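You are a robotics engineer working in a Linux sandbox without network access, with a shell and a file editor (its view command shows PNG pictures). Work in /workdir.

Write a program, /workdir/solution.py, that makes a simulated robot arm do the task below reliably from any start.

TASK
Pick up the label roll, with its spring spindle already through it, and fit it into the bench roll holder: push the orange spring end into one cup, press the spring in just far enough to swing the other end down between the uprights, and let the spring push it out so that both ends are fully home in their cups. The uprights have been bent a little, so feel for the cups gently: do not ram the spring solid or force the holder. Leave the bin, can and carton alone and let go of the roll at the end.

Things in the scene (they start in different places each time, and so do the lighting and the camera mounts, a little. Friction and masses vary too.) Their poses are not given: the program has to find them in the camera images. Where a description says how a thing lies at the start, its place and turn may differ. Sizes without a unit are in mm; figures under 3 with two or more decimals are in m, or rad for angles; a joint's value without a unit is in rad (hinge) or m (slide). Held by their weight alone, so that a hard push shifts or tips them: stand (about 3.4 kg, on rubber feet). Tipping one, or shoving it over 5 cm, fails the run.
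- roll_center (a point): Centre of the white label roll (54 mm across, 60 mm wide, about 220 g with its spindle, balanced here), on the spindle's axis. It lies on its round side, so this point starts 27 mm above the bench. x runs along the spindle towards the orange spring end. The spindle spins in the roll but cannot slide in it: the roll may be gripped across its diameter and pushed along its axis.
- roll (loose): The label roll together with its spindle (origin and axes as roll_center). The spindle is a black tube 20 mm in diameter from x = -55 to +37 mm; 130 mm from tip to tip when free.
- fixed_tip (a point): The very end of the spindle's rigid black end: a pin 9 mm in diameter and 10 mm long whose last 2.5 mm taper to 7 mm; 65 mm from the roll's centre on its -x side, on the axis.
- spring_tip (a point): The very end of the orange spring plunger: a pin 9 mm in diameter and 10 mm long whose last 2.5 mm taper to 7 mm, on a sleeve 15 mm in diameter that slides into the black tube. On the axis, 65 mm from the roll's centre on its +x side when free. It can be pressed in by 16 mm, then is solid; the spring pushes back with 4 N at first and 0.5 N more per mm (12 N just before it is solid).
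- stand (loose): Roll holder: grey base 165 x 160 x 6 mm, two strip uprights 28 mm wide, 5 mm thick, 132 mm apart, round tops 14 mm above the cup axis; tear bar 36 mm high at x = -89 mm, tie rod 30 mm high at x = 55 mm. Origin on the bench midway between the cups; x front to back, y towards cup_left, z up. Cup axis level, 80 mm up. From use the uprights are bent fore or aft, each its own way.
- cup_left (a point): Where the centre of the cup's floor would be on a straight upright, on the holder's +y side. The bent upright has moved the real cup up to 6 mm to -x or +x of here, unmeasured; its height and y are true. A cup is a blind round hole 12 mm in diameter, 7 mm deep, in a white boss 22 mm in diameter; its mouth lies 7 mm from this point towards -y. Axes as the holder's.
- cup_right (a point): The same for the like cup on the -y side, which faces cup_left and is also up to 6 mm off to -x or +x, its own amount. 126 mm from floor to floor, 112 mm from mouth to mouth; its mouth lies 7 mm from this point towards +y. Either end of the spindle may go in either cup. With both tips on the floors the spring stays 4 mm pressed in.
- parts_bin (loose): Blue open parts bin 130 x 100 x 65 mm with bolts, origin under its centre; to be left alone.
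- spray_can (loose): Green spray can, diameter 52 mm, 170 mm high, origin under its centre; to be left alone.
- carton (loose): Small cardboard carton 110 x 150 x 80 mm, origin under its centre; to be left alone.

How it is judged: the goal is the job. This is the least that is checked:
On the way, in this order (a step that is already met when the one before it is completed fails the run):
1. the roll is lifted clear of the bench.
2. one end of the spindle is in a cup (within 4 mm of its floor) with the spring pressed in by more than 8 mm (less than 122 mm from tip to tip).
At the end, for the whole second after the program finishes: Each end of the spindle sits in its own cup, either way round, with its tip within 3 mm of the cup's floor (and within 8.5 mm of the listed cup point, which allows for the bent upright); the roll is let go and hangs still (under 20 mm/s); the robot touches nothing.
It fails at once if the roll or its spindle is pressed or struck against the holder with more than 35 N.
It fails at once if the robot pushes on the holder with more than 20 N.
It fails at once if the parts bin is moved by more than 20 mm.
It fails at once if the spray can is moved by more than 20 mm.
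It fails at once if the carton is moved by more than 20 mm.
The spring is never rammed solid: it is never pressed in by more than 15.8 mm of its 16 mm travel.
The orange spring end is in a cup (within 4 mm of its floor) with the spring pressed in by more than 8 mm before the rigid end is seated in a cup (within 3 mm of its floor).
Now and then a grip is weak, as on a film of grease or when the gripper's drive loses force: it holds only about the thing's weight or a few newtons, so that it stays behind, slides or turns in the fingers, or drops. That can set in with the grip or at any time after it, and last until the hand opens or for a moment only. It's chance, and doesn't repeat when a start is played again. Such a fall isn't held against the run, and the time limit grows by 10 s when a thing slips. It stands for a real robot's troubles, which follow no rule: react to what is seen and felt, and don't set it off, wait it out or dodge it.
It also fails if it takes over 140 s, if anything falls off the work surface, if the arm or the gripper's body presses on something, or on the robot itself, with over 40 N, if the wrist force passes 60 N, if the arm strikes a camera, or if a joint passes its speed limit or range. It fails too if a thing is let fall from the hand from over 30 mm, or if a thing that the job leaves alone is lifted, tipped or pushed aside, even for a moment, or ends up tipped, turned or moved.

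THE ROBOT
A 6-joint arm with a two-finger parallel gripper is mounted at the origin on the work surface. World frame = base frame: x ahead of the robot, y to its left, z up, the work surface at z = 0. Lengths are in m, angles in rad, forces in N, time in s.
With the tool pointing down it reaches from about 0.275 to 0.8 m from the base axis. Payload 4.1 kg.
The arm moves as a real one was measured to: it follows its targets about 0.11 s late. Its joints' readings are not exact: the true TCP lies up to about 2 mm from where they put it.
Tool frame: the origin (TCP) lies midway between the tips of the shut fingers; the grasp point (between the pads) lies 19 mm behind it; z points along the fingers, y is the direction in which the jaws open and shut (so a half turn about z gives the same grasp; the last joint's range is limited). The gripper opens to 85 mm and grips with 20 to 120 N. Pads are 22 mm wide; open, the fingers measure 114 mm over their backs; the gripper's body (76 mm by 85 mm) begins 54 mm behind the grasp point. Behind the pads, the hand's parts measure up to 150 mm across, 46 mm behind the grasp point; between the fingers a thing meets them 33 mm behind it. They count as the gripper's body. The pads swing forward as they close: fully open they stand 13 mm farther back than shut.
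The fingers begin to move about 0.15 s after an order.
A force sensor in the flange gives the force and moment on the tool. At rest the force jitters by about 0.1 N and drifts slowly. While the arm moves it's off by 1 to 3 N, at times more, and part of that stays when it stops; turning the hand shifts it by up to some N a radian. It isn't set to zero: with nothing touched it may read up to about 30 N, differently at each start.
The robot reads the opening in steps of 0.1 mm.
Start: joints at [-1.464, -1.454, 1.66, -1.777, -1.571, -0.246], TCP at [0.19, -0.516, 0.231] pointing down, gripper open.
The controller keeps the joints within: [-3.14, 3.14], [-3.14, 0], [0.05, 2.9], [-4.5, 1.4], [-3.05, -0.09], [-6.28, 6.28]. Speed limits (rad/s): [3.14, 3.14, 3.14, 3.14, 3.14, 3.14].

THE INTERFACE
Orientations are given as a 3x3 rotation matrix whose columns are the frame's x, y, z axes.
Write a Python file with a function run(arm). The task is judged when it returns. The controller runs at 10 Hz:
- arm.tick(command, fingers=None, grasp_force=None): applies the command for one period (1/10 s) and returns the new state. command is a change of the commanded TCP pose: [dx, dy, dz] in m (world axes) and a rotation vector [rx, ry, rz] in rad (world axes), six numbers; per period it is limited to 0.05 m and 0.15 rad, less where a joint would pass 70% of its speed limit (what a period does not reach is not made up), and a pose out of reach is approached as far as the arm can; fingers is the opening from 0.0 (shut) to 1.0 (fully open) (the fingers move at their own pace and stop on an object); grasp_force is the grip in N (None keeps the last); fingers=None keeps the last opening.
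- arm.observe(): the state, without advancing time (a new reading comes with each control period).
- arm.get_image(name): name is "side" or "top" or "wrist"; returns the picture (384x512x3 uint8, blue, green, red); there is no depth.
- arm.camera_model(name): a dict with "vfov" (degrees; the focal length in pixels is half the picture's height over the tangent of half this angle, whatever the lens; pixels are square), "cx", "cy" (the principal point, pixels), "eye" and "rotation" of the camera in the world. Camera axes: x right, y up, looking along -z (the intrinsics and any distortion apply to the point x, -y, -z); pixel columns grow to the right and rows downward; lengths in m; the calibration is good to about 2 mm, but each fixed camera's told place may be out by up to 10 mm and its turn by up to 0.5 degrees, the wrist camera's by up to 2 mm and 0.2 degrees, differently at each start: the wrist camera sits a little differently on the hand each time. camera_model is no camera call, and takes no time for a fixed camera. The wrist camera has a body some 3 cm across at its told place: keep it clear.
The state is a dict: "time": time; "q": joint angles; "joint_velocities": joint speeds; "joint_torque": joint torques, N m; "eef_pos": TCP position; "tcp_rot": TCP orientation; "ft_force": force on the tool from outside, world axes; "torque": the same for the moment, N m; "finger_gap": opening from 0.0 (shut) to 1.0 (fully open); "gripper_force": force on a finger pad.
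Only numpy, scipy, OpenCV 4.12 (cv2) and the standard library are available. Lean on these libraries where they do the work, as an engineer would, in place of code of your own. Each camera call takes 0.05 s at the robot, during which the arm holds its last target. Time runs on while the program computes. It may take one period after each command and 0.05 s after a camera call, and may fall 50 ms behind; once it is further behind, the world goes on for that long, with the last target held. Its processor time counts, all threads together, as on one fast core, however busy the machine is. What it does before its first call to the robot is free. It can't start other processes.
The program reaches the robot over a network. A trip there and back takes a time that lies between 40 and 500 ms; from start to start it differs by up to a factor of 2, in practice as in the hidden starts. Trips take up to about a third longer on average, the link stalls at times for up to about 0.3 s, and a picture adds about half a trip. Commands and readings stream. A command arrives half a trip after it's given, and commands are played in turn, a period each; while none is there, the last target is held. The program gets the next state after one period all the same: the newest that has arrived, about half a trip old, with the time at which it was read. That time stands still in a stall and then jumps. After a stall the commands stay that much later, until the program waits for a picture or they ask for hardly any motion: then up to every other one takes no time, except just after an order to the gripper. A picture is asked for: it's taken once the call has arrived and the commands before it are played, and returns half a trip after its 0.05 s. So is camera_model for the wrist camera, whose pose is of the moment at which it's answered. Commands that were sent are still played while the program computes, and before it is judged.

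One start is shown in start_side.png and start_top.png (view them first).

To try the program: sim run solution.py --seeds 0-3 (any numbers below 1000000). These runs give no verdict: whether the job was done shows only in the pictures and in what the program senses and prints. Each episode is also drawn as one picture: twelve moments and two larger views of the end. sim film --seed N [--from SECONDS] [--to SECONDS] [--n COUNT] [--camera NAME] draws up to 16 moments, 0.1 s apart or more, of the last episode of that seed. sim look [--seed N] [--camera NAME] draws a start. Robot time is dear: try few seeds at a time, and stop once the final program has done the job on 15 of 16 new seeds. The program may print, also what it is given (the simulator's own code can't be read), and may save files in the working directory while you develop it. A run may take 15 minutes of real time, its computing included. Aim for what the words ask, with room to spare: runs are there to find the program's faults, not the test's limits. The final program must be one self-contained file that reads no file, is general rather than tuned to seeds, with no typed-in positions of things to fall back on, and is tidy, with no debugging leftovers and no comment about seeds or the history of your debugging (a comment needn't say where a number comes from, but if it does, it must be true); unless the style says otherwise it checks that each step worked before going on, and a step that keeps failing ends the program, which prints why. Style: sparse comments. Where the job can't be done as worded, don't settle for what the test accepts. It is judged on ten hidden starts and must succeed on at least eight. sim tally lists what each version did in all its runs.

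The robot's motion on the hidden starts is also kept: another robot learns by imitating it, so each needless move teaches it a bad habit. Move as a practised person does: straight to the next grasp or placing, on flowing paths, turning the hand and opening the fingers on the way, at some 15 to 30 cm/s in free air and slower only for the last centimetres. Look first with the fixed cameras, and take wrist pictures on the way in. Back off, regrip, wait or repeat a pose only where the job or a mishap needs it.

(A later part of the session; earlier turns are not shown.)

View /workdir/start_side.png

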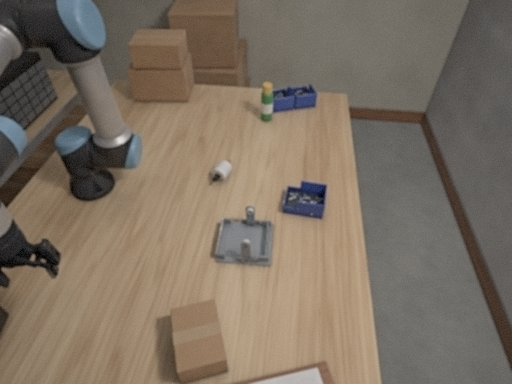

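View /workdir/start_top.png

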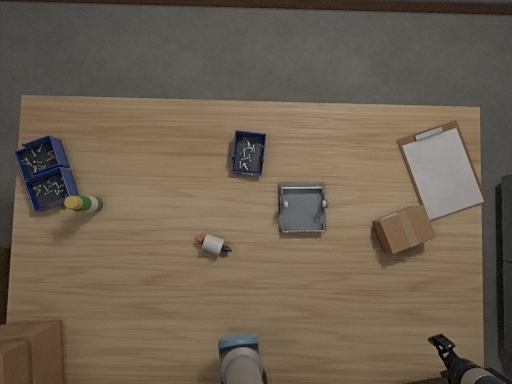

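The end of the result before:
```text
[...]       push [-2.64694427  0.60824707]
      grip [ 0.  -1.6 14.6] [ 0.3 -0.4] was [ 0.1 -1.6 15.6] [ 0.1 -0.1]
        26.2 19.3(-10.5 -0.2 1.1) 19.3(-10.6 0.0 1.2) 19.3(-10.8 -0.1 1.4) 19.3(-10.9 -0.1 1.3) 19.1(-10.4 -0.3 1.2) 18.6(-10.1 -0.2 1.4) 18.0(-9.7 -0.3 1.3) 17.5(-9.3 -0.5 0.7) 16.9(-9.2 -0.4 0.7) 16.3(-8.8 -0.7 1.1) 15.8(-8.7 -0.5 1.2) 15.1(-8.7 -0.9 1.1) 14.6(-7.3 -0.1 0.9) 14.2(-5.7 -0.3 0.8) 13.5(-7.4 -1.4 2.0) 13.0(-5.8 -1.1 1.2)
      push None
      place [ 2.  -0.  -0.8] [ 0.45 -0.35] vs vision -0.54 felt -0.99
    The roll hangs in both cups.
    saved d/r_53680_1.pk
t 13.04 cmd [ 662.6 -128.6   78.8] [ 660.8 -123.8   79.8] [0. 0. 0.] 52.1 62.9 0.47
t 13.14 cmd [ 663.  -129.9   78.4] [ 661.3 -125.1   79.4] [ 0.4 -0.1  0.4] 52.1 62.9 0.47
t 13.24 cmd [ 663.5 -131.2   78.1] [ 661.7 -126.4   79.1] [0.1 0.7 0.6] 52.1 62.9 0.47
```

```bash
cd /workdir; cp solution.py work_dbg.py; grep -v '#DBG' work_dbg.py | cat -s > solution.py; python3 - <<'E'
import re
s=open('solution.py').read()
s=re.sub(r'\n\n(class |def |# -----)',r'\n\n\n\1',s)
s=re.sub(r'(# -{20,} [a-z ]+)\n\n\n',r'\1\n\n',s)
open('solution.py','w').write(s)
E
cat solution.py | sed -n 1,420p
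```

```bash
cd /workdir; sed -n '420,$p' solution.py; awk 'length>120' solution.py
```

```text
"""Fit the label roll, spring end first, into the bench roll holder.

A pose is [x, y, z, yaw, pitch, lean]: its x axis runs along the spindle towards the spring end,
positive pitch lowers that end, and lean is the turn about the spindle.
"""
from itertools import product

import cv2
import numpy as np
from scipy import ndimage, optimize, spatial
from scipy.spatial.transform import Rotation

MM = 1e-3
DEG = np.pi / 180
UP = np.array([0.0, 0.0, 1.0])
FLIP = np.diag([1.0, -1.0, -1.0])

ROLL_RADIUS = 27 * MM
HALF_LENGTH = 65 * MM
CUP_HEIGHT = 80 * MM
CUP_DEPTH = 7 * MM
MOUTH_SPAN = 112 * MM
BASE_CENTRE = -11 * MM   # along the holder's x

GRIP_FORCE = 60.0
GRIP_DEPTH = 16 * MM     # roll axis behind the TCP
OPEN_GAP = 85 * MM
READY_GAP = 66 * MM
GRIP_GAP = 40 * MM       # emptied fingers stop here, clear of a roll that falls beneath them
TILT = 13.5 * DEG        # carries the rigid end over its upright
PIVOT_DEPTH = 1.8 * MM   # where the tilted pin crosses the cup's axis
PRESSED = CUP_DEPTH + 13.6 * MM  # midway between clearing the second cup and going solid
SEARCH = MM * np.array([(0, 0), (0, 2.5), (0, -2.5), (2.5, 0), (-2.5, 0), (0, 5), (0, -5),
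                        (3, 3), (-3, -3), (3, -3), (-3, 3), (5, 0), (-5, 0)])

LATTICE = 0.7 * MM
BENCH_ORIGIN, BENCH_SHAPE, BENCH_STEP = np.array([0.15, -0.65]), (350, 650), 2 * MM


class Failure(Exception):
    """The job cannot go on."""


class Dropped(Exception):
    """The roll is no longer in the hand."""


class Slipped(Exception):
    """The roll has moved in the fingers."""


# ---------------------------------------------------------------- geometry

def make_pose(point, yaw, pitch=0.0, lean=0.0):
    return np.r_[point, yaw, pitch, lean]


def frame(pose):
    return Rotation.from_euler("ZYX", pose[3:6]).as_matrix()


def heading(yaw, pitch=0.0):
    return np.array([np.cos(yaw) * np.cos(pitch), np.sin(yaw) * np.cos(pitch), -np.sin(pitch)])


def axis(pose):
    return heading(pose[3], pose[4])


def angles(direction):
    return np.arctan2(direction[1], direction[0]), np.arctan2(-direction[2], np.hypot(*direction[:2]))


def wrap(angle):
    return (angle + np.pi) % (2 * np.pi) - np.pi


def shifted(pose, offset):
    return np.r_[pose[:3] + offset, pose[3:]]


def relative(hand, roll):
    """The roll's pose in the hand's frame."""
    back = frame(hand).T
    return make_pose(back @ (roll[:3] - hand[:3]), *angles(back @ axis(roll)))


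def carried(hand, grip):
    yaw, pitch = angles(frame(hand) @ axis(grip))
    return make_pose(hand[:3] + frame(hand) @ grip[:3], hand[3] + wrap(yaw - hand[3]), pitch)


def holding(roll, grip):
    """The hand pose that puts the gripped roll at the given pose."""
    hand = roll - make_pose(np.zeros(3), grip[3], grip[4])
    return shifted(hand, -frame(hand) @ grip[:3])


def lowest(roll):
    """Height of the roll's lowest point."""
    slope = abs(np.sin(roll[4]))
    return roll[2] - max(ROLL_RADIUS * np.cos(roll[4]) + 30 * MM * slope, 4 * MM + HALF_LENGTH * slope)


# ---------------------------------------------------------------- vision

def sample(image, pixels):
    return cv2.remap(image, pixels.astype(np.float32), None, cv2.INTER_LINEAR)


class View:
    """A picture with its camera."""

    def __init__(self, image, model):
        self.image = image
        self.focal = image.shape[0] / 2 / np.tan(model["vfov"] * DEG / 2)
        self.centre = np.array([model["cx"], model["cy"]])
        self.eye = np.asarray(model["eye"])
        self.rot = np.asarray(model["rotation"]) @ FLIP
        colour = cv2.cvtColor(image, cv2.COLOR_BGR2YCrCb) * np.float32([1, 2, 2])
        colour = cv2.GaussianBlur(colour, (0, 0), 0.7)
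        self.gradient = [cv2.Sobel(colour, -1, dx, 1 - dx, scale=1 / 8) for dx in (1, 0)]

    def project(self, points):
        local = (points - self.eye) @ self.rot
        return self.centre + self.focal * local[..., :2] / np.maximum(local[..., 2:], MM)

    def contrast(self, pixels, normals):
        gx, gy = (sample(g, pixels) for g in self.gradient)
        return np.linalg.norm(gx * normals[:, None, :1] + gy * normals[:, None, 1:], axis=-1)

    def plan(self, height):
        """Relative brightness, greyness and redness on a level plane; rows run along x, columns along y."""
        grid = np.moveaxis(np.indices(BENCH_SHAPE), 0, -1) * BENCH_STEP + BENCH_ORIGIN
        plan = sample(self.image, self.project(np.dstack([grid, np.full(BENCH_SHAPE, height)])))
        seen = plan.any(axis=2)
        blue, green, red = cv2.split(cv2.GaussianBlur(plan.astype(np.float32), (0, 0), 1))
        light = blue + green + red
        tint = np.abs(red - blue) / (red + blue + 10)
        grey = np.clip((np.percentile(tint[seen], 65) - 0.05 - tint) / 0.06, 0, 1) * seen
        return light / np.median(light[seen]), grey, (red - green) / (red + green + 30)


def spot_holder(view):
    """Rough pose of the holder's square grey base, or None."""
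    step = 2 * BENCH_STEP
    grey = cv2.pyrDown(view.plan(15 * MM)[1].astype(np.float32))
    x, y = (np.indices((63, 63)) - 31) * step
    best, found = 0.6, None
    for yaw in np.arange(-45, 45, 2) * DEG:
        size = np.maximum(abs(x * np.cos(yaw) + y * np.sin(yaw)), abs(y * np.cos(yaw) - x * np.sin(yaw)))
        inside = np.clip((82 * MM - size) / step + 0.5, 0, 1)
        around = np.clip((94 * MM - size) / step + 0.5, 0, 1) - inside
        score = cv2.filter2D(grey, -1, inside / inside.sum() - around / around.sum())
        if score.max() > best:
            best = score.max()
            centre = np.r_[BENCH_ORIGIN + step * np.argwhere(score == best)[0], 0]
            found = make_pose(centre - BASE_CENTRE * heading(yaw), yaw)
    return found


def spot_roll(view, height=ROLL_RADIUS):
    """Rough pose of a level roll, from its orange end, white body and black end; or None."""
    light, grey, redness = view.plan(height + 6 * MM)
    orange = cv2.morphologyEx(cv2.blur(redness, (3, 3)), cv2.MORPH_TOPHAT, np.ones((15, 15)))
    white = grey * np.clip((light - 0.45) / 0.45, 0, 1.2)
    peaks = np.argwhere((orange == ndimage.maximum_filter(orange, 9)) & (orange > 0.02) & (light > 0.3))
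    peaks = peaks[np.linalg.norm(BENCH_ORIGIN + BENCH_STEP * peaks, axis=1) < 0.82]
    if not len(peaks):
        return None
    peaks = peaks[np.argsort(-orange[tuple(peaks.T)])[:100]]
    peaks = (peaks[:, None] + 2 * (np.argwhere(np.ones((3, 3))) - 1)).reshape(-1, 2)
    yaws = np.arange(0, 360, 4) * DEG
    ahead = np.c_[np.cos(yaws), np.sin(yaws)]
    centres = peaks[:, None] - ahead * 49 * MM / BENCH_STEP

    def mean(image, along, across):
        offsets = [ahead * a + ahead[:, ::-1] * [-b, b] for a in along for b in across]
        return np.mean([sample(image, (centres + o * MM / BENCH_STEP)[..., ::-1]) for o in offsets], axis=0)

    nose = np.tanh(mean(orange, (43, 49, 55), (0,)) / 0.09)
    body = np.minimum(mean(white, (-22, 0, 20), (-20, 0, 20)), 1) ** 2
    tail = np.clip(1.1 - mean(light, (-44, -52), (0,)) / (mean(light, (-15, 10), (-10, 10)) + 0.05), 0, 1)
    beside = np.maximum(*(mean(white, (-20, 0, 20), (side,)) for side in (-42, 42)))
    score = nose * body * tail * (1 - 0.6 * np.minimum(beside, 1))
    i, j = np.unravel_index(score.argmax(), score.shape)
    if score[i, j] < 0.09:
        return None
    return make_pose([*(BENCH_ORIGIN + BENCH_STEP * centres[i, j]), height], yaws[j])


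class Outline:
    """Edge points on coaxial cylinders: lengths in mm, angles in degrees from the camera's side."""

    def __init__(self, view, pose):
        self.view = view
        offset = view.eye - pose[:3]
        self.eye_along = offset @ axis(pose) / MM
        self.eye_off = np.linalg.norm(np.cross(offset, axis(pose))) / MM
        self.rows = []

    def sides(self, start, end, radius, count):
        graze = np.arccos(radius / self.eye_off)
        self.rows += [(x, radius, a, 0) for a in (-graze, graze) for x in np.linspace(start, end, count)]

    def arc(self, x, radius, first, last, count):
        self.rows += [(x, radius, a * DEG, 1) for a in np.linspace(first, last, count)]

    def project(self, pose, shifts=np.zeros((1, 3))):
        """Pixels of the edge points under each shift of the pose, and their unit normals."""
        x, radius, angle, is_arc = np.array(self.rows).T[..., None]
        along = axis(pose)
        side = np.cross(along, self.view.eye - pose[:3])
        side /= np.linalg.norm(side)
        near = np.cross(side, along)
        points = pose[:3] + MM * (x * along + radius * (np.cos(angle) * near + np.sin(angle) * side))
        tangent = np.where(is_arc, np.cos(angle) * side - np.sin(angle) * near, along)
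        step = self.view.project(points + 0.1 * MM * tangent) - self.view.project(points)
        return self.view.project(points[:, None] + shifts), step[:, ::-1] * [1, -1] / np.linalg.norm(step, axis=1, keepdims=True)


def roll_outline(view, pose, plunger=True):
    edges = Outline(view, pose)
    in_hand = edges.eye_off < 175 and np.linalg.norm(view.eye - pose[:3]) < 190 * MM
    edges.sides(-5 if in_hand else -27, 28, 26.9, 14)
    edges.arc(30.9, 9.7, -65, 65, 9)
    edges.sides(32.5, 36, 9.7, 3)
    edges.arc(37.4, 7.4, -65, 65, 9)
    for end in (1,) if in_hand else (1, -1):
        edges.arc(29.8 * end, 26.9, -70, 70, 12)
        if edges.eye_along * end > 45:
            edges.arc(29.8 * end, 26.9, 95, 140, 6)
            edges.arc(29.8 * end, 26.9, -95, -140, 6)
            edges.arc(30.4 * end, 13.8, -110, 110, 13)
    if in_hand:
        edges.arc(30.4, 20.6, -110, 110, 13)
    else:
        edges.sides(-54, -40, 9.7, 6)
    if plunger:
        edges.sides(40, 54, 7.3, 8)
        edges.sides(56.5, 62, 4.4, 5)
        edges.arc(65, 3.5, *((130, 230) if edges.eye_along > 65 else (-50, 50)), 7)
    if plunger and not in_hand:
        edges.arc(-65, 3.5, -35, 35, 5)
    # The roll's rim hides the spindle just beyond a face that is turned away.
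    front, rear = (30 + max(0, 30 - edges.eye_along * end) * 27 / (edges.eye_off - 27) for end in (1, -1))
    edges.rows = [row for row in edges.rows if row[1] > 25 or not -rear < row[0] < front]
    return edges


def boss_outline(view, pose):
    """The boss and its upright's round top, for a pose at the cup's mouth pointing inwards."""
    edges = Outline(view, pose)
    edges.sides(1.2, 7.5, 11.1, 8)
    if edges.eye_along < -40:
        edges.arc(0, 11, 105, 255, 14)
        edges.arc(0, 11, -70, 70, 8)
        edges.arc(0, 6, -60, 60, 7)
    else:
        edges.arc(0, 11, -70, 70, 18)
    edges.arc(10, 11 if edges.eye_along < 25 else 14, -60, 60, 8)
    edges.arc(15, 14, -60, 60, 8)
    return edges


def cover_map(view, outline, pose, along, across):
    """A fine lattice of shifts in the pose's x-y plane, and how well the outline covers edges under each."""
    grid = np.meshgrid(*(np.linspace(-r, r, 2 * int(r / LATTICE) + 1) for r in (along, across)), indexing="ij")
    shifts = np.dstack(grid) @ frame(pose)[:, :2].T
    contrast = view.contrast(*outline(view, pose).project(pose, shifts.reshape(-1, 3)))
    return shifts, np.mean(contrast / (contrast + 5), axis=0).reshape(shifts.shape[:2])


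def slide(view, outline, pose, along, across):
    """Shift the pose to where its outline best covers the picture's edges; also returns how well."""
    shifts, cover = cover_map(view, outline, pose, along, across)
    return shifted(pose, shifts.reshape(-1, 3)[cover.argmax()]), cover.max()


def snap(view, outline, start, spread, reaches):
    """Fit the pose to the picture's edges, within a prior spread; also returns the share of edges found."""
    expand = np.diag(spread)[:, np.flatnonzero(spread)]
    x = np.zeros(expand.shape[1])
    for reach in reaches:
        edges = outline(view, start + expand @ x)
        pixels, normals = edges.project(start + expand @ x)
        steps = np.arange(-reach, reach + 0.1, 0.25)
        contrast = view.contrast(pixels + steps[:, None] * normals[:, None], normals)
        peak = contrast == ndimage.maximum_filter1d(contrast, 5, axis=1)
        peak[:, [0, -1]] = False
        merit = peak * contrast * np.exp(-(steps / reach) ** 2)
        weight = np.clip(merit.max(axis=1) / 5, 0, 1)
        target = pixels[:, 0] + steps[merit.argmax(axis=1), None] * normals

        def gaps(x):
            return np.sum((edges.project(start + expand @ x)[0][:, 0] - target) * normals, axis=1)

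        gap, slope = gaps(x), optimize.approx_fprime(x, gaps, 1e-4)
        x = x + optimize.least_squares(
            lambda d: np.r_[weight * (gap + slope @ d), 0.4 * (x + d)], np.zeros_like(x),
            lambda d: np.r_[weight[:, None] * slope, 0.4 * np.eye(len(x))],
            loss="cauchy", f_scale=reach / 3, max_nfev=12).x
    return start + expand @ x, np.mean((np.abs(gaps(x)) < 0.8) & (weight > 0.4))


def fit_mouth(view, guess, yaw, along, across):
    """Centre of the mouth of the cup that runs inwards along yaw, or None."""
    pose = slide(view, boss_outline, make_pose([*guess[:2], CUP_HEIGHT], yaw), along, across)[0]
    pose, share = snap(view, boss_outline, pose, [3 * MM, 3 * MM, 0, 0.02, 0, 0], (2, 1.5))
    return pose[:3] if share > 0.4 else None


def fit_mouths(view, centre, yaw):
    """Front and rear mouths about a rough centre, sought as a pair; None if they do not match."""
    half = MOUTH_SPAN / 2 * heading(yaw)
    shifts, front = cover_map(view, boss_outline, make_pose(centre + half, yaw), 20 * MM, 24 * MM)
    rear = cover_map(view, boss_outline, make_pose(centre - half, yaw + np.pi), 20 * MM, 24 * MM)[1][::-1, ::-1]
    pair = front + ndimage.maximum_filter(rear, (int(5 * MM / LATTICE), int(36 * MM / LATTICE)))
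    front = fit_mouth(view, centre + half + shifts.reshape(-1, 3)[pair.argmax()], yaw, MM, MM)
    rear = None if front is None else fit_mouth(view, front - 2 * half, yaw + np.pi, 3 * MM, 18 * MM)
    if rear is None or abs(np.linalg.norm(front - rear) - MOUTH_SPAN) > 3.5 * MM:
        return None
    return front, rear


def fit_roll(view, guess, plunger=True, lying=False):
    """The roll's pose near a guess, or None; searches widely if it has slid or turned."""
    def outline(view, pose):
        return roll_outline(view, pose, plunger)

    def refine(pose):
        pose = snap(view, outline, pose, [5 * MM, 5 * MM, 4 * MM, 0.1, 0, 0], (3, 2))[0]
        pose, share = snap(view, outline, pose, [3 * MM, 3 * MM, 3 * MM, 0.05, 0.04, 0], (2, 1.5))
        return pose, share, slide(view, outline, pose, 0, 0)[1]

    def best_slides(poses, along, across, count):
        slides = [slide(view, outline, pose, along * MM, across * MM) for pose in poses]
        return [pose for pose, _ in sorted(slides, key=lambda item: -item[1])[:count]]

    def aim(pose):
        turns = range(-8, 9, 2) if lying else [0]
        poses = [pose + make_pose(np.zeros(3), turn * DEG) for turn in turns]
        return best_slides(poses, 6, 6 if lying else 3, 1)[0]

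    pose, share, cover = refine(aim(guess))
    if share < 0.66 or abs(pose[4] - guess[4]) > 1.5 * DEG or abs(pose[2] - guess[2]) > 3 * MM:
        if lying:
            ray = (view.eye - guess[:3]) / (view.eye - guess[:3])[2]
            rises, steepest, reach = np.outer(range(0, 37, 6), ray), 40, (14, 5)
        else:
            rises, steepest, reach = np.outer(range(-12, 5, 4), UP), 24, (24, 2.2)
        poses = [guess + make_pose(rise * MM, 0, pitch * DEG)
                 for rise in rises for pitch in range(-steepest, steepest + 1, 4)]
        other = max((refine(aim(pose)) for pose in best_slides(poses, *reach, 6)), key=lambda fit: fit[2])
        if other[2] > 1.02 * cover:
            pose, share, cover = other
    return pose if share > 0.5 else None


# ---------------------------------------------------------------- clearance

def holder_points(holder):
    """Points on the parts that stand up from the holder's base."""
    boxes = [((-89, -89), (-70, 70), (20, 36)), ((52, 58), (-70, 70), (27, 33))]
    for side in (-1, 1):
        wall = sorted((66 * side, 71 * side))
        boxes += [((-18, 18), wall, (6, 90)), ((-14, 14), sorted((56 * side, 66 * side)), (70, 90)),
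                  ((-89, -62), wall, (6, 36)), ((35, 65), wall, (6, 36))]
    grids = [np.meshgrid(*(np.linspace(a, b, 1 + int(np.ceil((b - a) / 5))) for a, b in box)) for box in boxes]
    points = np.vstack([np.stack(grid, -1).reshape(-1, 3) for grid in grids])
    return holder[:3] + MM * points @ frame(holder).T


def hand_clearance(pose, points, floor):
    """Least distance of the ready hand from the points and from a level floor."""
    x, y, z = ((points - pose[:3]) @ frame(pose) / MM).T
    inner = READY_GAP / MM / 2
    outer = np.interp(z, (7, 35, 62), (inner + 11, inner + 16, 74))
    depth = np.interp(z, (35, 45, 68, 73), (12, 20, 20, 42))
    outside = np.maximum(0, [abs(x) - depth, abs(y) - outer, 7 - z])
    corners = pose[:3] + MM * np.array([(a, b * (inner + 10), 5) for a in (-11, 11) for b in (-1, 1)]) @ frame(pose).T
    return min(np.linalg.norm(outside, axis=0).min() * MM, corners[:, 2].min() - floor + 2 * MM)


def plan_grasp(roll, points):
    """The most square and central grasp that clears the holder."""
    options = []
    for depth, along, lean, upright in product((16, 11), (0, -10, 10), (0, -8, 8, -16, 16, -24, 24), (0, 0.5, 1)):
        pose = make_pose(roll[:3] + along * MM * axis(roll), roll[3], roll[4] * (1 - upright), lean * DEG)
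        pose = shifted(pose, -depth * MM * frame(pose)[:, 2])
        room = hand_clearance(pose, points, min(roll[2] - ROLL_RADIUS, 6 * MM)) / MM
        cost = abs(lean) + abs(along) - 3 * depth + 5 * upright - 20 * min(room, 6)
        options.append((cost, pose))
        if room >= 6 and len(options) == 1:
            break
    return min(options, key=lambda option: option[0])[1]


def plan_lift(hand, roll, holder):
    """Shifts, one after the other, that bring a fallen roll out from under the cups; none if it can just rise."""
    points = holder_points(holder)
    high = points[points[:, 2] > 60 * MM, :2]
    spindle = roll[:3] + np.linspace(-HALF_LENGTH, HALF_LENGTH, 14)[:, None] * axis(roll)

    def overhead(shift):
        return spatial.distance.cdist((spindle + shift)[:, :2], high).min()

    if overhead(np.zeros(3)) > 11 * MM:
        return []
    fore, left, _ = frame(holder).T
    top = spindle[spindle[:, 2].argmax()]
    reach = (top - holder[:3]) @ left
    hooked = max(abs(reach) - MOUTH_SPAN / 2 + 3 * MM, 0) if top[2] > 62 * MM else 0.0
    unhook = -np.sign(reach) * hooked * left + 2 * MM * UP
    shifts = [unhook + 4 * MM * UP + fore * s * MM for s in range(-50, 51, 5)]
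    return [unhook, max(shifts, key=lambda shift: min(overhead(shift), 12 * MM) - 0.02 * np.linalg.norm(shift)
                        + min(hand_clearance(shifted(hand, shift), points, 0.0), 4 * MM) * 3)]


# ---------------------------------------------------------------- motion
```

```text
# ---------------------------------------------------------------- motion

class Hand:
    """The arm, commanded by absolute TCP poses."""

    def __init__(self, arm):
        self.arm = arm
        self.camera = arm.camera_model("wrist")
        self.state = arm.observe()
        self.target = np.zeros(6)
        self.target = self.pose
        back = self.state["tcp_rot"].T
        self.camera_eye = back @ (self.camera["eye"] - self.state["eef_pos"])
        self.camera_rot = back @ self.camera["rotation"]
        self.opening = OPEN_GAP
        self.loaded = False

    @property
    def pose(self):
        turn = Rotation.from_matrix(self.state["tcp_rot"] @ FLIP).as_euler("ZYX")
        return np.r_[self.state["eef_pos"], self.target[3:] + wrap(turn - self.target[3:])]

    @property
    def gap(self):
        return self.state["finger_gap"] * OPEN_GAP

    @property
    def force(self):
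        return np.asarray(self.state["ft_force"])

    def weak(self):
        return self.state["gripper_force"] < 0.5 * GRIP_FORCE

    def nearest_yaw(self, yaw, place):
        """The same heading by the shortest turn that keeps the last joint well within its range at that place."""
        turn = wrap(yaw - self.target[3])
        last_joint = self.state["q"][5] - wrap(yaw - self.pose[3]) + angles(place[:3])[0] - angles(self.pose[:3])[0]
        if abs(last_joint) > 5.4 and abs(turn) > 0.5:
            turn += np.sign(last_joint) * 2 * np.pi
        return self.target[3] + turn

    def step(self, pose):
        turn = Rotation.from_matrix(frame(pose) @ frame(self.target).T).as_rotvec()
        self.state = self.arm.tick(np.r_[pose[:3] - self.target[:3], turn], self.opening / OPEN_GAP, GRIP_FORCE)
        self.target = pose
        self.check_load()

    def check_load(self):
        if self.loaded and self.gap < 47 * MM:
            self.loaded = False
            raise Dropped("the fingers are empty")

    def hold(self, ticks):
        for _ in range(ticks):
            self.step(self.target)

    def move(self, *legs, stop=None, blend=5):
        """Flow through (pose, speed) legs, rounding the corners; returns False if stop() ended the move."""
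        poses, times = [self.target], [0.0]
        for pose, speed in legs:
            change = pose - poses[-1]
            times.append(times[-1] + max(np.linalg.norm(change[:3]) / speed, np.linalg.norm(change[3:]) / 1.25, 0.01))
            poses.append(pose)
        count = int(np.ceil(times[-1] / 0.1))
        ticks = np.arange(2 - blend, count + blend) * times[-1] / count
        window = np.hanning(blend + 2)[1:-1]
        path = [np.convolve(np.interp(ticks, times, column), window / window.sum(), "valid")
                for column in np.transpose(poses)]
        for pose in np.transpose(path):
            self.step(pose)
            if stop and stop():
                return False
        return True

    def settle(self):
        for _ in range(15):
            self.hold(1)
            if (np.linalg.norm((self.pose - self.target)[:3]) < 1.5 * MM
                    and np.abs(self.state["joint_velocities"]).max() < 0.008):
                return

    def creep(self, goal):
        """Feel straight towards the goal, under a millimetre ahead of the readings; stops on a touch."""
        self.settle()
        start, origin, zero = self.target, self.pose[:3], self.force
        length = max(np.linalg.norm(goal[:3] - start[:3]), 0.1 * MM)
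        way = (goal[:3] - start[:3]) / length
        for _ in range(250):
            done = (self.pose[:3] - origin) @ way
            if np.linalg.norm(self.force - zero) > 6.0 or done > length - 0.5 * MM:
                self.step(start + (goal - start) * min(done / length, 1))
                return
            self.step(start + (goal - start) * min((done + 0.9 * MM) / length, 1))

    def set_fingers(self, opening):
        """Order an opening and wait until the fingers have moved and stopped."""
        self.opening, self.loaded = opening, False
        start = self.gap
        for _ in range(20):
            gap, time = self.gap, self.state["time"]
            self.hold(1)
            if self.state["time"] > time and abs(self.gap - gap) < 0.5 * MM and abs(gap - start) > 1.5 * MM:
                return

    def close(self):
        self.set_fingers(GRIP_GAP)
        self.loaded = True
        self.check_load()

    def look(self):
        self.hold(2)
        image = self.arm.get_image("wrist")
        self.state = self.arm.observe()
        self.check_load()
        shortfall = abs(self.pose - self.target)
        if shortfall[:3].max() > 4 * MM or shortfall[3:].max() > 0.02:
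            self.target = self.pose  # the controller does not make up what its limits cut off
        rot = self.state["tcp_rot"]
        return View(image, dict(self.camera, eye=self.state["eef_pos"] + rot @ self.camera_eye,
                                rotation=rot @ self.camera_rot))

    def look_from(self, name):
        return View(self.arm.get_image(name), self.arm.camera_model(name))


# ---------------------------------------------------------------- the job

def spring_force(squeeze):
    return 4.0 + 0.5 * squeeze / MM


class Job:
    """The front cup takes the spring end (the nose), the rear cup the rigid end (the tail)."""

    def __init__(self, arm):
        self.hand = Hand(arm)
        self.holder = self.roll = None
        self.home = self.grasp = self.grip = None
        self.front = self.rear = self.zero = None
        self.sag = np.zeros(6)

    def survey(self):
        for name in ("top", "side", "top"):
            view = self.hand.look_from(name)
            self.holder = spot_holder(view) if self.holder is None else self.holder
            self.roll = spot_roll(view) if self.roll is None else self.roll
            if self.holder is not None and self.roll is not None:
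                return
        raise Failure("the fixed cameras do not show both the roll and the holder")

    # ---- picking

    def hover(self, height=0.125):
        hand = self.hand
        yaw = hand.nearest_yaw(self.roll[3], self.roll)
        legs = [(np.r_[hand.target[:2], 0.11, hand.target[3:]], 0.2)] if hand.target[2] < 0.11 else []
        hand.move(*legs, (make_pose([*(self.roll[:3] - 20 * MM * heading(yaw))[:2], height], yaw), 0.3))

    def search(self):
        self.hover(0.3)
        roll = spot_roll(self.hand.look())
        for name in ("top", "side"):
            if roll is None:
                roll = spot_roll(self.hand.look_from(name))
        if roll is None:
            raise Failure("the roll is nowhere to be seen")
        return roll

    def calibrate(self, roll):
        """The first close view of the roll corrects the top camera's offset and the wrist camera's height."""
        self.holder = shifted(self.holder, (roll - self.roll)[:3] * [1, 1, 0])
        self.hand.camera_eye[2] += np.clip(roll[2] - ROLL_RADIUS, -3 * MM, 3 * MM)
        self.home = make_pose([*roll[:2], ROLL_RADIUS], roll[3])

    def locate(self):
        """Fit the roll from above; one that has been let go must be seen twice in the same place."""
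        hand, previous = self.hand, None
        hand.opening = OPEN_GAP
        self.hover()
        for _ in range(10):
            view = hand.look()
            rough = spot_roll(view)
            if rough is None:
                self.roll = self.search()
                self.hover()
                continue
            roll = fit_roll(view, rough, lying=True)
            if roll is not None and self.home is None:
                self.calibrate(roll)
                previous = roll
            self.roll = rough if roll is None else roll
            offset = relative(hand.pose, self.roll)
            if np.linalg.norm(offset[:2] - [20 * MM, 0]) > 45 * MM or abs(offset[3]) > 0.5:
                self.hover()
            elif roll is not None and previous is not None and np.linalg.norm((roll - previous)[:2]) < 1.5 * MM:
                return
            previous = roll
        raise Failure("the roll cannot be made out, or does not lie still")

    def pick(self):
        hand = self.hand
        self.locate()
        roll = self.roll
        if not 0.28 < np.linalg.norm(roll[:2]) < 0.8:
            raise Failure("the roll lies out of reach")
        roll[3] = hand.nearest_yaw(roll[3], roll)
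        if abs(roll[4]) < 3 * DEG and roll[2] < 37 * MM:
            x, y = relative(self.holder, roll)[:2]
            on_base = abs(x - BASE_CENTRE) < 85 * MM and abs(y) < 85 * MM
            roll[2], roll[4] = ROLL_RADIUS + 6 * MM * on_base, 0.0
        points = holder_points(self.holder)
        self.grasp = plan_grasp(roll, points)
        self.grip = relative(self.grasp, roll)

        def above(height):
            return shifted(self.grasp, height * MM * frame(self.grasp)[:, 2])

        hand.opening = READY_GAP
        tight = [h for h in range(0, 70, 2) if hand_clearance(above(h), points, -1.0) < 4 * MM]
        clear = max(tight) + 2 if tight else 0
        hand.move((above(max(70, clear + 25)), 0.2), (above(clear + 15), 0.18), (above(clear), 0.08))
        if tight:
            hand.creep(above(0))
            if np.linalg.norm((hand.target - self.grasp)[:3]) > 6 * MM:
                raise Dropped("the fingers met something on the way to the roll")
        hand.close()
        if hand.gap > 2 * ROLL_RADIUS + 2 * MM:
            hand.set_fingers(READY_GAP)
            raise Dropped("the fingers did not close on it squarely")
        self.grip = relative(hand.pose, roll)

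    def put_back(self):
        """Lay the roll down and let go, to grip it afresh."""
        hand, legs = self.hand, []
        roll = fit_roll(hand.look(), self.held())
        if roll is not None:
            self.grip = relative(hand.pose, roll)
        here, down = hand.target, self.grasp
        if np.linalg.norm((here - down)[:2]) > 15 * MM or self.roll[2] > ROLL_RADIUS:
            down = make_pose(self.home[:3] - GRIP_DEPTH * UP, hand.nearest_yaw(self.home[3], self.home))
            legs = [(np.r_[here[:2], max(here[2], 0.135), here[3:]], 0.12), (np.r_[down[:2], 0.13, down[3:]], 0.2)]
        # Stop short of the bench by as much as the roll can still sink in the fingers.
        spare = 18 * MM if roll is None else np.clip(self.grip[2] - 3 * MM, 3 * MM, 13 * MM)
        down = shifted(down, max(spare - lowest(carried(down, self.grip)), 0) * UP)
        if here[2] > down[2]:
            hand.settle()
            hand.move(*legs, (down, 0.15))
        hand.set_fingers(READY_GAP)
        self.roll = self.held()

    # ---- carrying

    def held(self):
        return carried(self.hand.pose, self.grip)

    def check_grip(self, view, plunger):
        """Bring the grip up to date from a picture; returns whether the roll had moved in the fingers."""
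        roll = fit_roll(view, self.held(), plunger)
        if roll is None:
            raise Slipped("the roll is not where it was gripped")
        seen = relative(self.hand.pose, roll)
        slid, _, sunk, _, turned, _ = abs(seen - self.grip)
        # Height and pitch are better known from the bench than from a picture, unless they have plainly changed.
        if sunk > 2.2 * MM or turned > 2 * DEG:
            self.grip = seen
            return True
        if plunger:
            self.grip[3] = seen[3]
            self.grip[:2] = (seen[:3] + HALF_LENGTH * (axis(seen) - axis(self.grip)))[:2]
        else:
            self.grip[0] = seen[0]
        return slid > 1.5 * MM

    def carry(self, *legs):
        """Move with the roll, then look and check that it is still held well."""
        readings = set()

        def stays_weak():
            readings.add(self.hand.state["time"])
            if not self.hand.weak():
                readings.clear()
            return len(readings) >= 3

        if not self.hand.move(*legs, stop=stays_weak):
            raise Slipped("the grip has gone weak")
        view = self.hand.look()
        self.check_grip(view, True)
        self.require_good_grip()
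        return view

    def require_good_grip(self):
        if abs(self.grip[0]) > 15 * MM or abs(self.grip[4]) > 6 * DEG or self.grip[2] < 7 * MM:
            raise Slipped("the roll has moved in the fingers")

    def find_cups(self, view, yaw):
        """Both mouths from one picture, so that their line is true to the spindle seen in it."""
        for _ in range(3):
            mouths = fit_mouths(view, self.holder[:3] * [1, 1, 0] + CUP_HEIGHT * UP, yaw)
            if mouths is not None:
                self.front, self.rear = mouths
                self.holder[:2] = (self.front + self.rear)[:2] / 2
                return
            view = self.hand.look()
        raise Failure("the cups cannot be made out")

    def approach(self):
        """Carry the roll in an arc to just before the front cup, measuring the cups on the way."""
        hand = self.hand
        start = hand.target
        yaw = min((hand.nearest_yaw(self.holder[3] + turn, self.holder) for turn in (-np.pi / 2, np.pi / 2)),
                  key=lambda yaw: abs(yaw - start[3]))
        lookout = make_pose(self.holder[:3], yaw)
        lookout = shifted(lookout, frame(lookout) @ [-0.04, -0.065, 0.18])
        legs = [(shifted(start, shift), 0.02) for shift in plan_lift(start, self.held(), self.holder)]
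        clear = legs[-1][0] if legs else start
        legs += [(shifted(clear, 8 * MM * UP), 0.04 if legs else 0.08),
                 (np.r_[clear[:2], max(0.12, clear[2] + 0.1), clear[3:]], 0.25)]
        if abs(self.grip[4]) > 6 * DEG:
            hand.move(*legs)
            raise Slipped("it could only be gripped aslant")
        self.find_cups(self.carry(*legs, (lookout, 0.28)), yaw)

        before = self.at(-12 * MM, TILT)
        view = self.carry((shifted(before, 40 * MM * UP), 0.2), (shifted(before, 18 * MM * UP), 0.1))
        front = fit_mouth(view, self.front, yaw, 4 * MM, 4 * MM)
        if front is not None:
            self.front, self.rear = front, self.rear + front - self.front
        self.sag, self.zero = hand.pose - hand.target, hand.force

    # ---- fitting

    @property
    def yaw(self):
        return self.hand.nearest_yaw(angles(self.front - self.rear)[0], self.front)

    @property
    def level(self):
        return angles(self.front - self.rear)[1]

    @property
    def pivot(self):
        return self.front + PIVOT_DEPTH * heading(self.yaw)

    def at(self, depth, pitch):
        """Hand target with the spindle through the pivot and the nose, if it were free, this deep in its cup."""
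        centre = self.pivot + (depth - PIVOT_DEPTH - HALF_LENGTH) * heading(self.yaw, pitch)
        return holding(make_pose(centre, self.yaw, pitch), self.grip) - self.sag

    def depth(self):
        roll = self.held()
        return (roll[:3] - self.pivot) @ axis(roll) + HALF_LENGTH + PIVOT_DEPTH

    def load(self):
        """Force on the roll: along the spindle, to its left, upwards."""
        return frame(self.held()).T @ (self.hand.force - self.zero)

    def push_nose(self, pitch):
        """Advance into the front cup and press the spring in; returns False on meeting the boss instead."""
        hand, sent, free, felt = self.hand, -3 * MM, -3 * MM, 0
        hand.move((self.at(sent, pitch), 0.06), blend=2)
        for _ in range(60):
            depth = self.depth()
            if depth < 4.5 * MM or felt:
                felt = felt + 1 if self.load()[0] < -3.8 else 0
                free = free if felt else max(free, depth)
            if felt >= 2 or (hand.weak() and sent < 3 * MM):
                return False
            if sent >= PRESSED or (hand.weak() and sent > CUP_DEPTH):
                return True
            # Until the nose is known to be inside, stay short of what would ram the spring against the boss.
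            inside = depth >= 4.5 * MM and not felt
            sent = min(sent + 1.4 * MM, PRESSED if inside else min(free, 2 * MM) + 11 * MM)
            hand.step(self.at(sent, pitch))
        return False

    def enter_front(self):
        """Feel for the front cup, about where it was seen."""
        hand, seen, misses = self.hand, self.front, 0
        for _ in range(9):
            offset = SEARCH[misses]
            self.front = seen + frame(make_pose(seen, self.yaw))[:, 1:] @ offset
            pitch = TILT - min(offset[1], 0) / MOUTH_SPAN
            ok = self.push_nose(pitch)
            if ok:
                return
            hand.move((self.at(-3 * MM, pitch), 0.03), blend=2)
            if not self.check_grip(hand.look(), True):
                misses += 1
            self.require_good_grip()
            if hand.weak():
                raise Slipped("the grip has gone weak")
        raise Slipped("the spring end does not find its cup")

    def press(self):
        pitch = self.held()[4]
        self.hand.move((self.at(PRESSED, TILT if pitch > 6.5 * DEG else pitch), 0.018), stop=self.hand.weak, blend=3)

    def withdraw(self):
        if self.depth() > -3 * MM:
            self.hand.move((self.at(self.depth(), TILT), 0.02), (self.at(-4 * MM, TILT), 0.02), blend=3)

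    def swing(self):
        """Turn about the nose until the tail faces the rear cup; returns False if the load changes."""
        hand, before = self.hand, self.load()

        def disturbed():
            return hand.weak() or np.linalg.norm(self.load() - before) > 6.0

        # Slowly while the tail is above the boss, where a slip would land it on top.
        pitches = np.linspace(self.held()[4], self.level, 5)[1:]
        legs = [(self.at(PRESSED, pitch), 0.007 if pitch > 6 * DEG else 0.016) for pitch in pitches]
        return hand.move(*legs, stop=disturbed, blend=3)

    def ease_tail(self):
        """Yield to the spring so that it pushes the tail into the rear cup.

        Returns whether it went in and, if it caught just inside, the way in which the cup pushed it."""
        hand, sent, reached, stuck = self.hand, PRESSED, PRESSED, 0
        mouth = 2 * HALF_LENGTH - MOUTH_SPAN  # the nose's depth when the tail reaches its cup
        bias, pushes = None, []
        for _ in range(70):
            depth = self.depth()
            excess = self.load() + [spring_force(depth - CUP_DEPTH), 0, 0]
            bias = excess if bias is None else bias
            resistance = excess[0] - bias[0]
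            stuck = stuck + 1 if resistance > 3.0 else 0
            if not stuck:
                reached = depth
                if depth > mouth + 0.3 * MM:
                    bias = (bias + excess) / 2
            if stuck <= 1:
                pushes.append((excess - bias)[1:])
            if reached < mouth - 4.9 * MM:
                return True, None
            inside = reached < mouth - 1.5 * MM
            if hand.weak() or stuck > (2 if inside else 7) or resistance > 12.0:
                return False, np.mean(pushes[-3:], axis=0) if inside else None
            if stuck < 2:
                lead = 2 * MM if depth > mouth - 2 * MM else 2.6 * MM
                sent = min(sent, max(sent - 0.6 * MM, min(depth, mouth + 0.7 * MM) - lead, mouth - 6 * MM))
            hand.step(self.at(sent, self.level))
        return False, None

    def enter_rear(self):
        """Feel for the rear cup, about where it was seen; returns False if the roll slips meanwhile."""
        hand, seen = self.hand, self.rear
        across = frame(make_pose(seen, self.yaw))[:, 1:]
        search = iter(SEARCH[1:])
        for _ in range(len(SEARCH)):
            entered, push = self.ease_tail()
            if entered:
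                return True
            if hand.weak():
                return False
            hand.move((self.at(PRESSED, self.level), 0.012), blend=2)
            if self.check_grip(hand.look(), False):
                return False
            if push is not None and np.linalg.norm(push) > 0.6:
                self.rear = self.rear + across @ push * 1.6 * MM / np.linalg.norm(push)
            else:
                self.rear = seen + across @ next(search, SEARCH[0])
            hand.move((self.at(PRESSED, self.level), 0.008), blend=2)
        self.withdraw()
        raise Slipped("the rigid end does not find its cup")

    def seated(self, roll):
        place = relative(make_pose((self.front + self.rear) / 2, self.yaw), roll)
        return abs(place[0] - 1.8 * MM) < 2 * MM and abs(place[2]) < 5 * MM and abs(place[3:5]).max() < 3.5 * DEG

    def see_loose(self, guess):
        for _ in range(2):
            roll = fit_roll(self.hand.look(), guess, plunger=False)
            if roll is not None and roll[2] > CUP_HEIGHT - 10 * MM:
                return roll
        raise Dropped("it is not in the cups")

    def release(self):
        """Let go and rise; returns the roll's pose as seen from there."""
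        hand, roll = self.hand, self.held()
        hand.set_fingers(READY_GAP + 6 * MM)
        hand.move((shifted(hand.target, 15 * MM * UP), 0.1), (shifted(hand.target, 90 * MM * UP), 0.22))
        return self.see_loose(roll)

    def loosen(self):
        """Open the fingers a little about a roll that rests on the cups; returns its pose."""
        hand, squeeze = self.hand, self.depth() - CUP_DEPTH
        if squeeze > 0 and self.held()[4] > 8 * DEG:
            hand.move((shifted(hand.target, -squeeze * axis(self.held())), 0.015), blend=2)
        hand.set_fingers(61 * MM)
        return self.see_loose(self.held())

    def regrip(self, roll):
        """Close about the middle of a roll that rests on the cups."""
        hand = self.hand
        place = relative(hand.target, roll)
        middle = hand.target[:3] + frame(hand.target) @ (place[:3] * [1, 0, 1])
        self.grip = make_pose([0, 0, GRIP_DEPTH], 0)
        hand.move((holding(make_pose(middle, hand.target[3], roll[4]), self.grip), 0.08), blend=3)
        hand.close()
        self.grip = relative(hand.pose, self.see_loose(self.held()))

    def nose_in_cup(self):
        beside = relative(self.held(), make_pose(self.pivot, 0))[1:3]
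        return self.depth() > 2 * MM and np.linalg.norm(beside) < 6 * MM

    def fit(self):
        """From before the front cup to a roll that is seen hanging in both; a picture decides each next step."""
        hand, slips = self.hand, 0
        self.enter_front()
        for _ in range(10):
            moved = self.check_grip(hand.look(), False)
            slips += moved
            if not self.nose_in_cup():
                self.withdraw()
                raise Slipped("the spring end has left its cup")
            if self.seated(self.held()):
                roll = self.release()
            elif hand.weak() or (moved and (slips > 1 or self.load()[0] > -5.5)):
                roll = self.loosen()
                if self.seated(roll):
                    roll = self.release()
            elif moved or self.depth() < PRESSED - 2.2 * MM:
                self.press()
                continue
            elif self.swing() and self.enter_rear():
                roll = self.release()
            else:
                continue
            if self.seated(roll):
                return
            self.regrip(roll)
            self.press()
            slips = 0
        raise Failure("the roll will not go home in the cups")


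def run(arm):
    job = Job(arm)
    try:
        job.survey()
        for _ in range(5):
            try:
                try:
                    job.pick()
                    job.approach()
                    job.fit()
                    print("The roll hangs in both cups.")
                    return
                except Slipped as mishap:
                    print(f"Laying the roll down: {mishap}.")
                    job.put_back()
            except Dropped as mishap:
                print(f"Picking the roll up again: {mishap}.")
                job.roll = job.held()
        raise Failure("the roll keeps slipping")
    except Failure as failure:
        print(f"Stopped: {failure}.")
        return self.view.project(points[:, None] + shifts), step[:, ::-1] * [1, -1] / np.linalg.norm(step, axis=1, keepdims=True)
```

```bash
cd /workdir; python3 - <<'E'
import pickle,glob,numpy as np
v=[]
for f in glob.glob('d/r_*'):
    ev=pickle.load(open(f,'rb'))
    v+=[abs(ev[i+1][1]['joint_velocities']).max() for i,e in enumerate(ev[:-1]) if e[0]=='img' and e[2]=='wrist']
print(len(v),np.sort(v)[-8:].round(4),np.median(v))
s=open('solution.py').read()
def rep(a,b,n=1):
    global s
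    assert s.count(a)==n,(a,s.count(a)); s=s.replace(a,b)
rep("def spot_roll(view, height=ROLL_RADIUS):","def spot_roll(view):")
rep("view.plan(height + 6 * MM)","view.plan(ROLL_RADIUS + 6 * MM)")
rep("centres[i, j]), height], yaws[j])","centres[i, j]), ROLL_RADIUS], yaws[j])")
rep('''        return self.view.project(points[:, None] + shifts), step[:, ::-1] * [1, -1] / np.linalg.norm(step, axis=1, keepdims=True)
''','''        normals = step[:, ::-1] * [1, -1] / np.linalg.norm(step, axis=1, keepdims=True)
        return self.view.project(points[:, None] + shifts), normals
''')
rep('''def relative(hand, roll):
    """The roll's pose in the hand's frame."""
    back = frame(hand).T
    return make_pose(back @ (roll[:3] - hand[:3]), *angles(back @ axis(roll)))


def carried(hand, grip):
''','''def relative(base, pose):
    """The pose in the base's frame, without lean; a grip is the roll relative to the hand."""
    back = frame(base).T
    return make_pose(back @ (pose[:3] - base[:3]), *angles(back @ axis(pose)))


def carried(hand, grip):
''')
rep("        self.loaded = False\n\n    @property","        self.loaded = False\n        self.last_felt = self.target\n\n    @property")
rep('''            raise Dropped("the fingers are empty")
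''','''            raise Dropped("the fingers are empty")
        if self.loaded and self.state["gripper_force"] > 5.0:
            self.last_felt = self.pose
''')
rep("        self.grip = relative(self.grasp, roll)\n","        self.grip, hand.last_felt = relative(self.grasp, roll), self.grasp\n")
rep("job.roll = job.held()","job.roll = carried(job.hand.last_felt, job.grip)")
rep('''    def settle(self):
        for _ in range(15):
            self.hold(1)
            if (np.linalg.norm((self.pose - self.target)[:3]) < 1.5 * MM
                    and np.abs(self.state["joint_velocities"]).max() < 0.008):
                return
''','''    def still(self):
        return np.abs(self.state["joint_velocities"]).max() < 0.012

    def settle(self):
        for _ in range(15):
            self.hold(1)
            if self.still() and np.linalg.norm((self.pose - self.target)[:3]) < 1.5 * MM:
                return
''')
rep('''        self.hold(2)
        image = self.arm.get_image("wrist")
        self.state = self.arm.observe()
''','''        for _ in range(3):
            self.hold(2)
            image = self.arm.get_image("wrist")
            self.state = self.arm.observe()
            if self.still():
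                break
''')
rep("            hand.settle()\n            hand.move(*legs, (down","            hand.move(*legs, (down")
rep("            ok = self.push_nose(pitch)\n            if ok:\n","            if self.push_nose(pitch):\n")
rep('''            self.regrip(roll)
''','''            print("Gripping the roll again where it rests in the holder.")
            self.regrip(roll)
''')
rep('''            if push is not None and np''','''            print("The rigid end met the rim of its cup; shifting it.")
            if push is not None and np''')
rep('''                misses += 1
''','''                print("The spring end did not go in; shifting it.")
                misses += 1
''')
rep('''            slips += moved
''','''            slips += moved
            if moved:
                print("The roll has moved in the fingers.")
''')
rep("# midway between clearing the second cup and going solid","# between clearing the second cup and going solid")
open('solution.py','w').write(s)
E
sim run solution.py --seeds 1000-1007 | grep -v drawn
```

```text
220 [0.0035 0.0036 0.0036 0.0037 0.0038 0.004  0.0042 0.0045] 0.0018328172170501587
seed 1000: ran (23.32 s, 0.42 s of it while the program computed)
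  peaks (forces smoothed over 0.04 s; joint_speed as a share of its limit): {'wrist_N': 10.5, 'joint_speed': 0.44}
  printed:
    The roll hangs in both cups.
seed 1001: ran (21.67 s, 0.7 s of it while the program computed)
  peaks (forces smoothed over 0.04 s; joint_speed as a share of its limit): {'wrist_N': 11.12, 'joint_speed': 0.29}
  printed:
    The roll hangs in both cups.
seed 1002: ran (21.68 s, 0.64 s of it while the program computed)
  peaks (forces smoothed over 0.04 s; joint_speed as a share of its limit): {'wrist_N': 10.8, 'joint_speed': 0.63}
  printed:
    The roll hangs in both cups.
seed 1003: ran (20.41 s, 0.32 s of it while the program computed)
  peaks (forces smoothed over 0.04 s; joint_speed as a share of its limit): {'wrist_N': 11.71, 'joint_speed': 0.3}
  printed:
    The roll hangs in both cups.
seed 1004: ran (21.52 s, 0.67 s of it while the program computed)
  peaks (forces smoothed over 0.04 s; joint_speed as a share of its limit): {'wrist_N': 10.82, 'joint_speed': 0.53}
  printed:
    The roll hangs in both cups.
seed 1005: ran (20.19 s, 0.42 s of it while the program computed)
  peaks (forces smoothed over 0.04 s; joint_speed as a share of its limit): {'wrist_N': 11.04, 'joint_speed': 0.36}
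  printed:
    The roll hangs in both cups.
seed 1006: ran (20.53 s, 0.4 s of it while the program computed)
  peaks (forces smoothed over 0.04 s; joint_speed as a share of its limit): {'wrist_N': 11.54, 'joint_speed': 0.62}
  printed:
    The roll hangs in both cups.
seed 1007: ran (20.09 s, 0.42 s of it while the program computed)
  peaks (forces smoothed over 0.04 s; joint_speed as a share of its limit): {'wrist_N': 10.95, 'joint_speed': 0.49}
  printed:
    The roll hangs in both cups.
8 run
```

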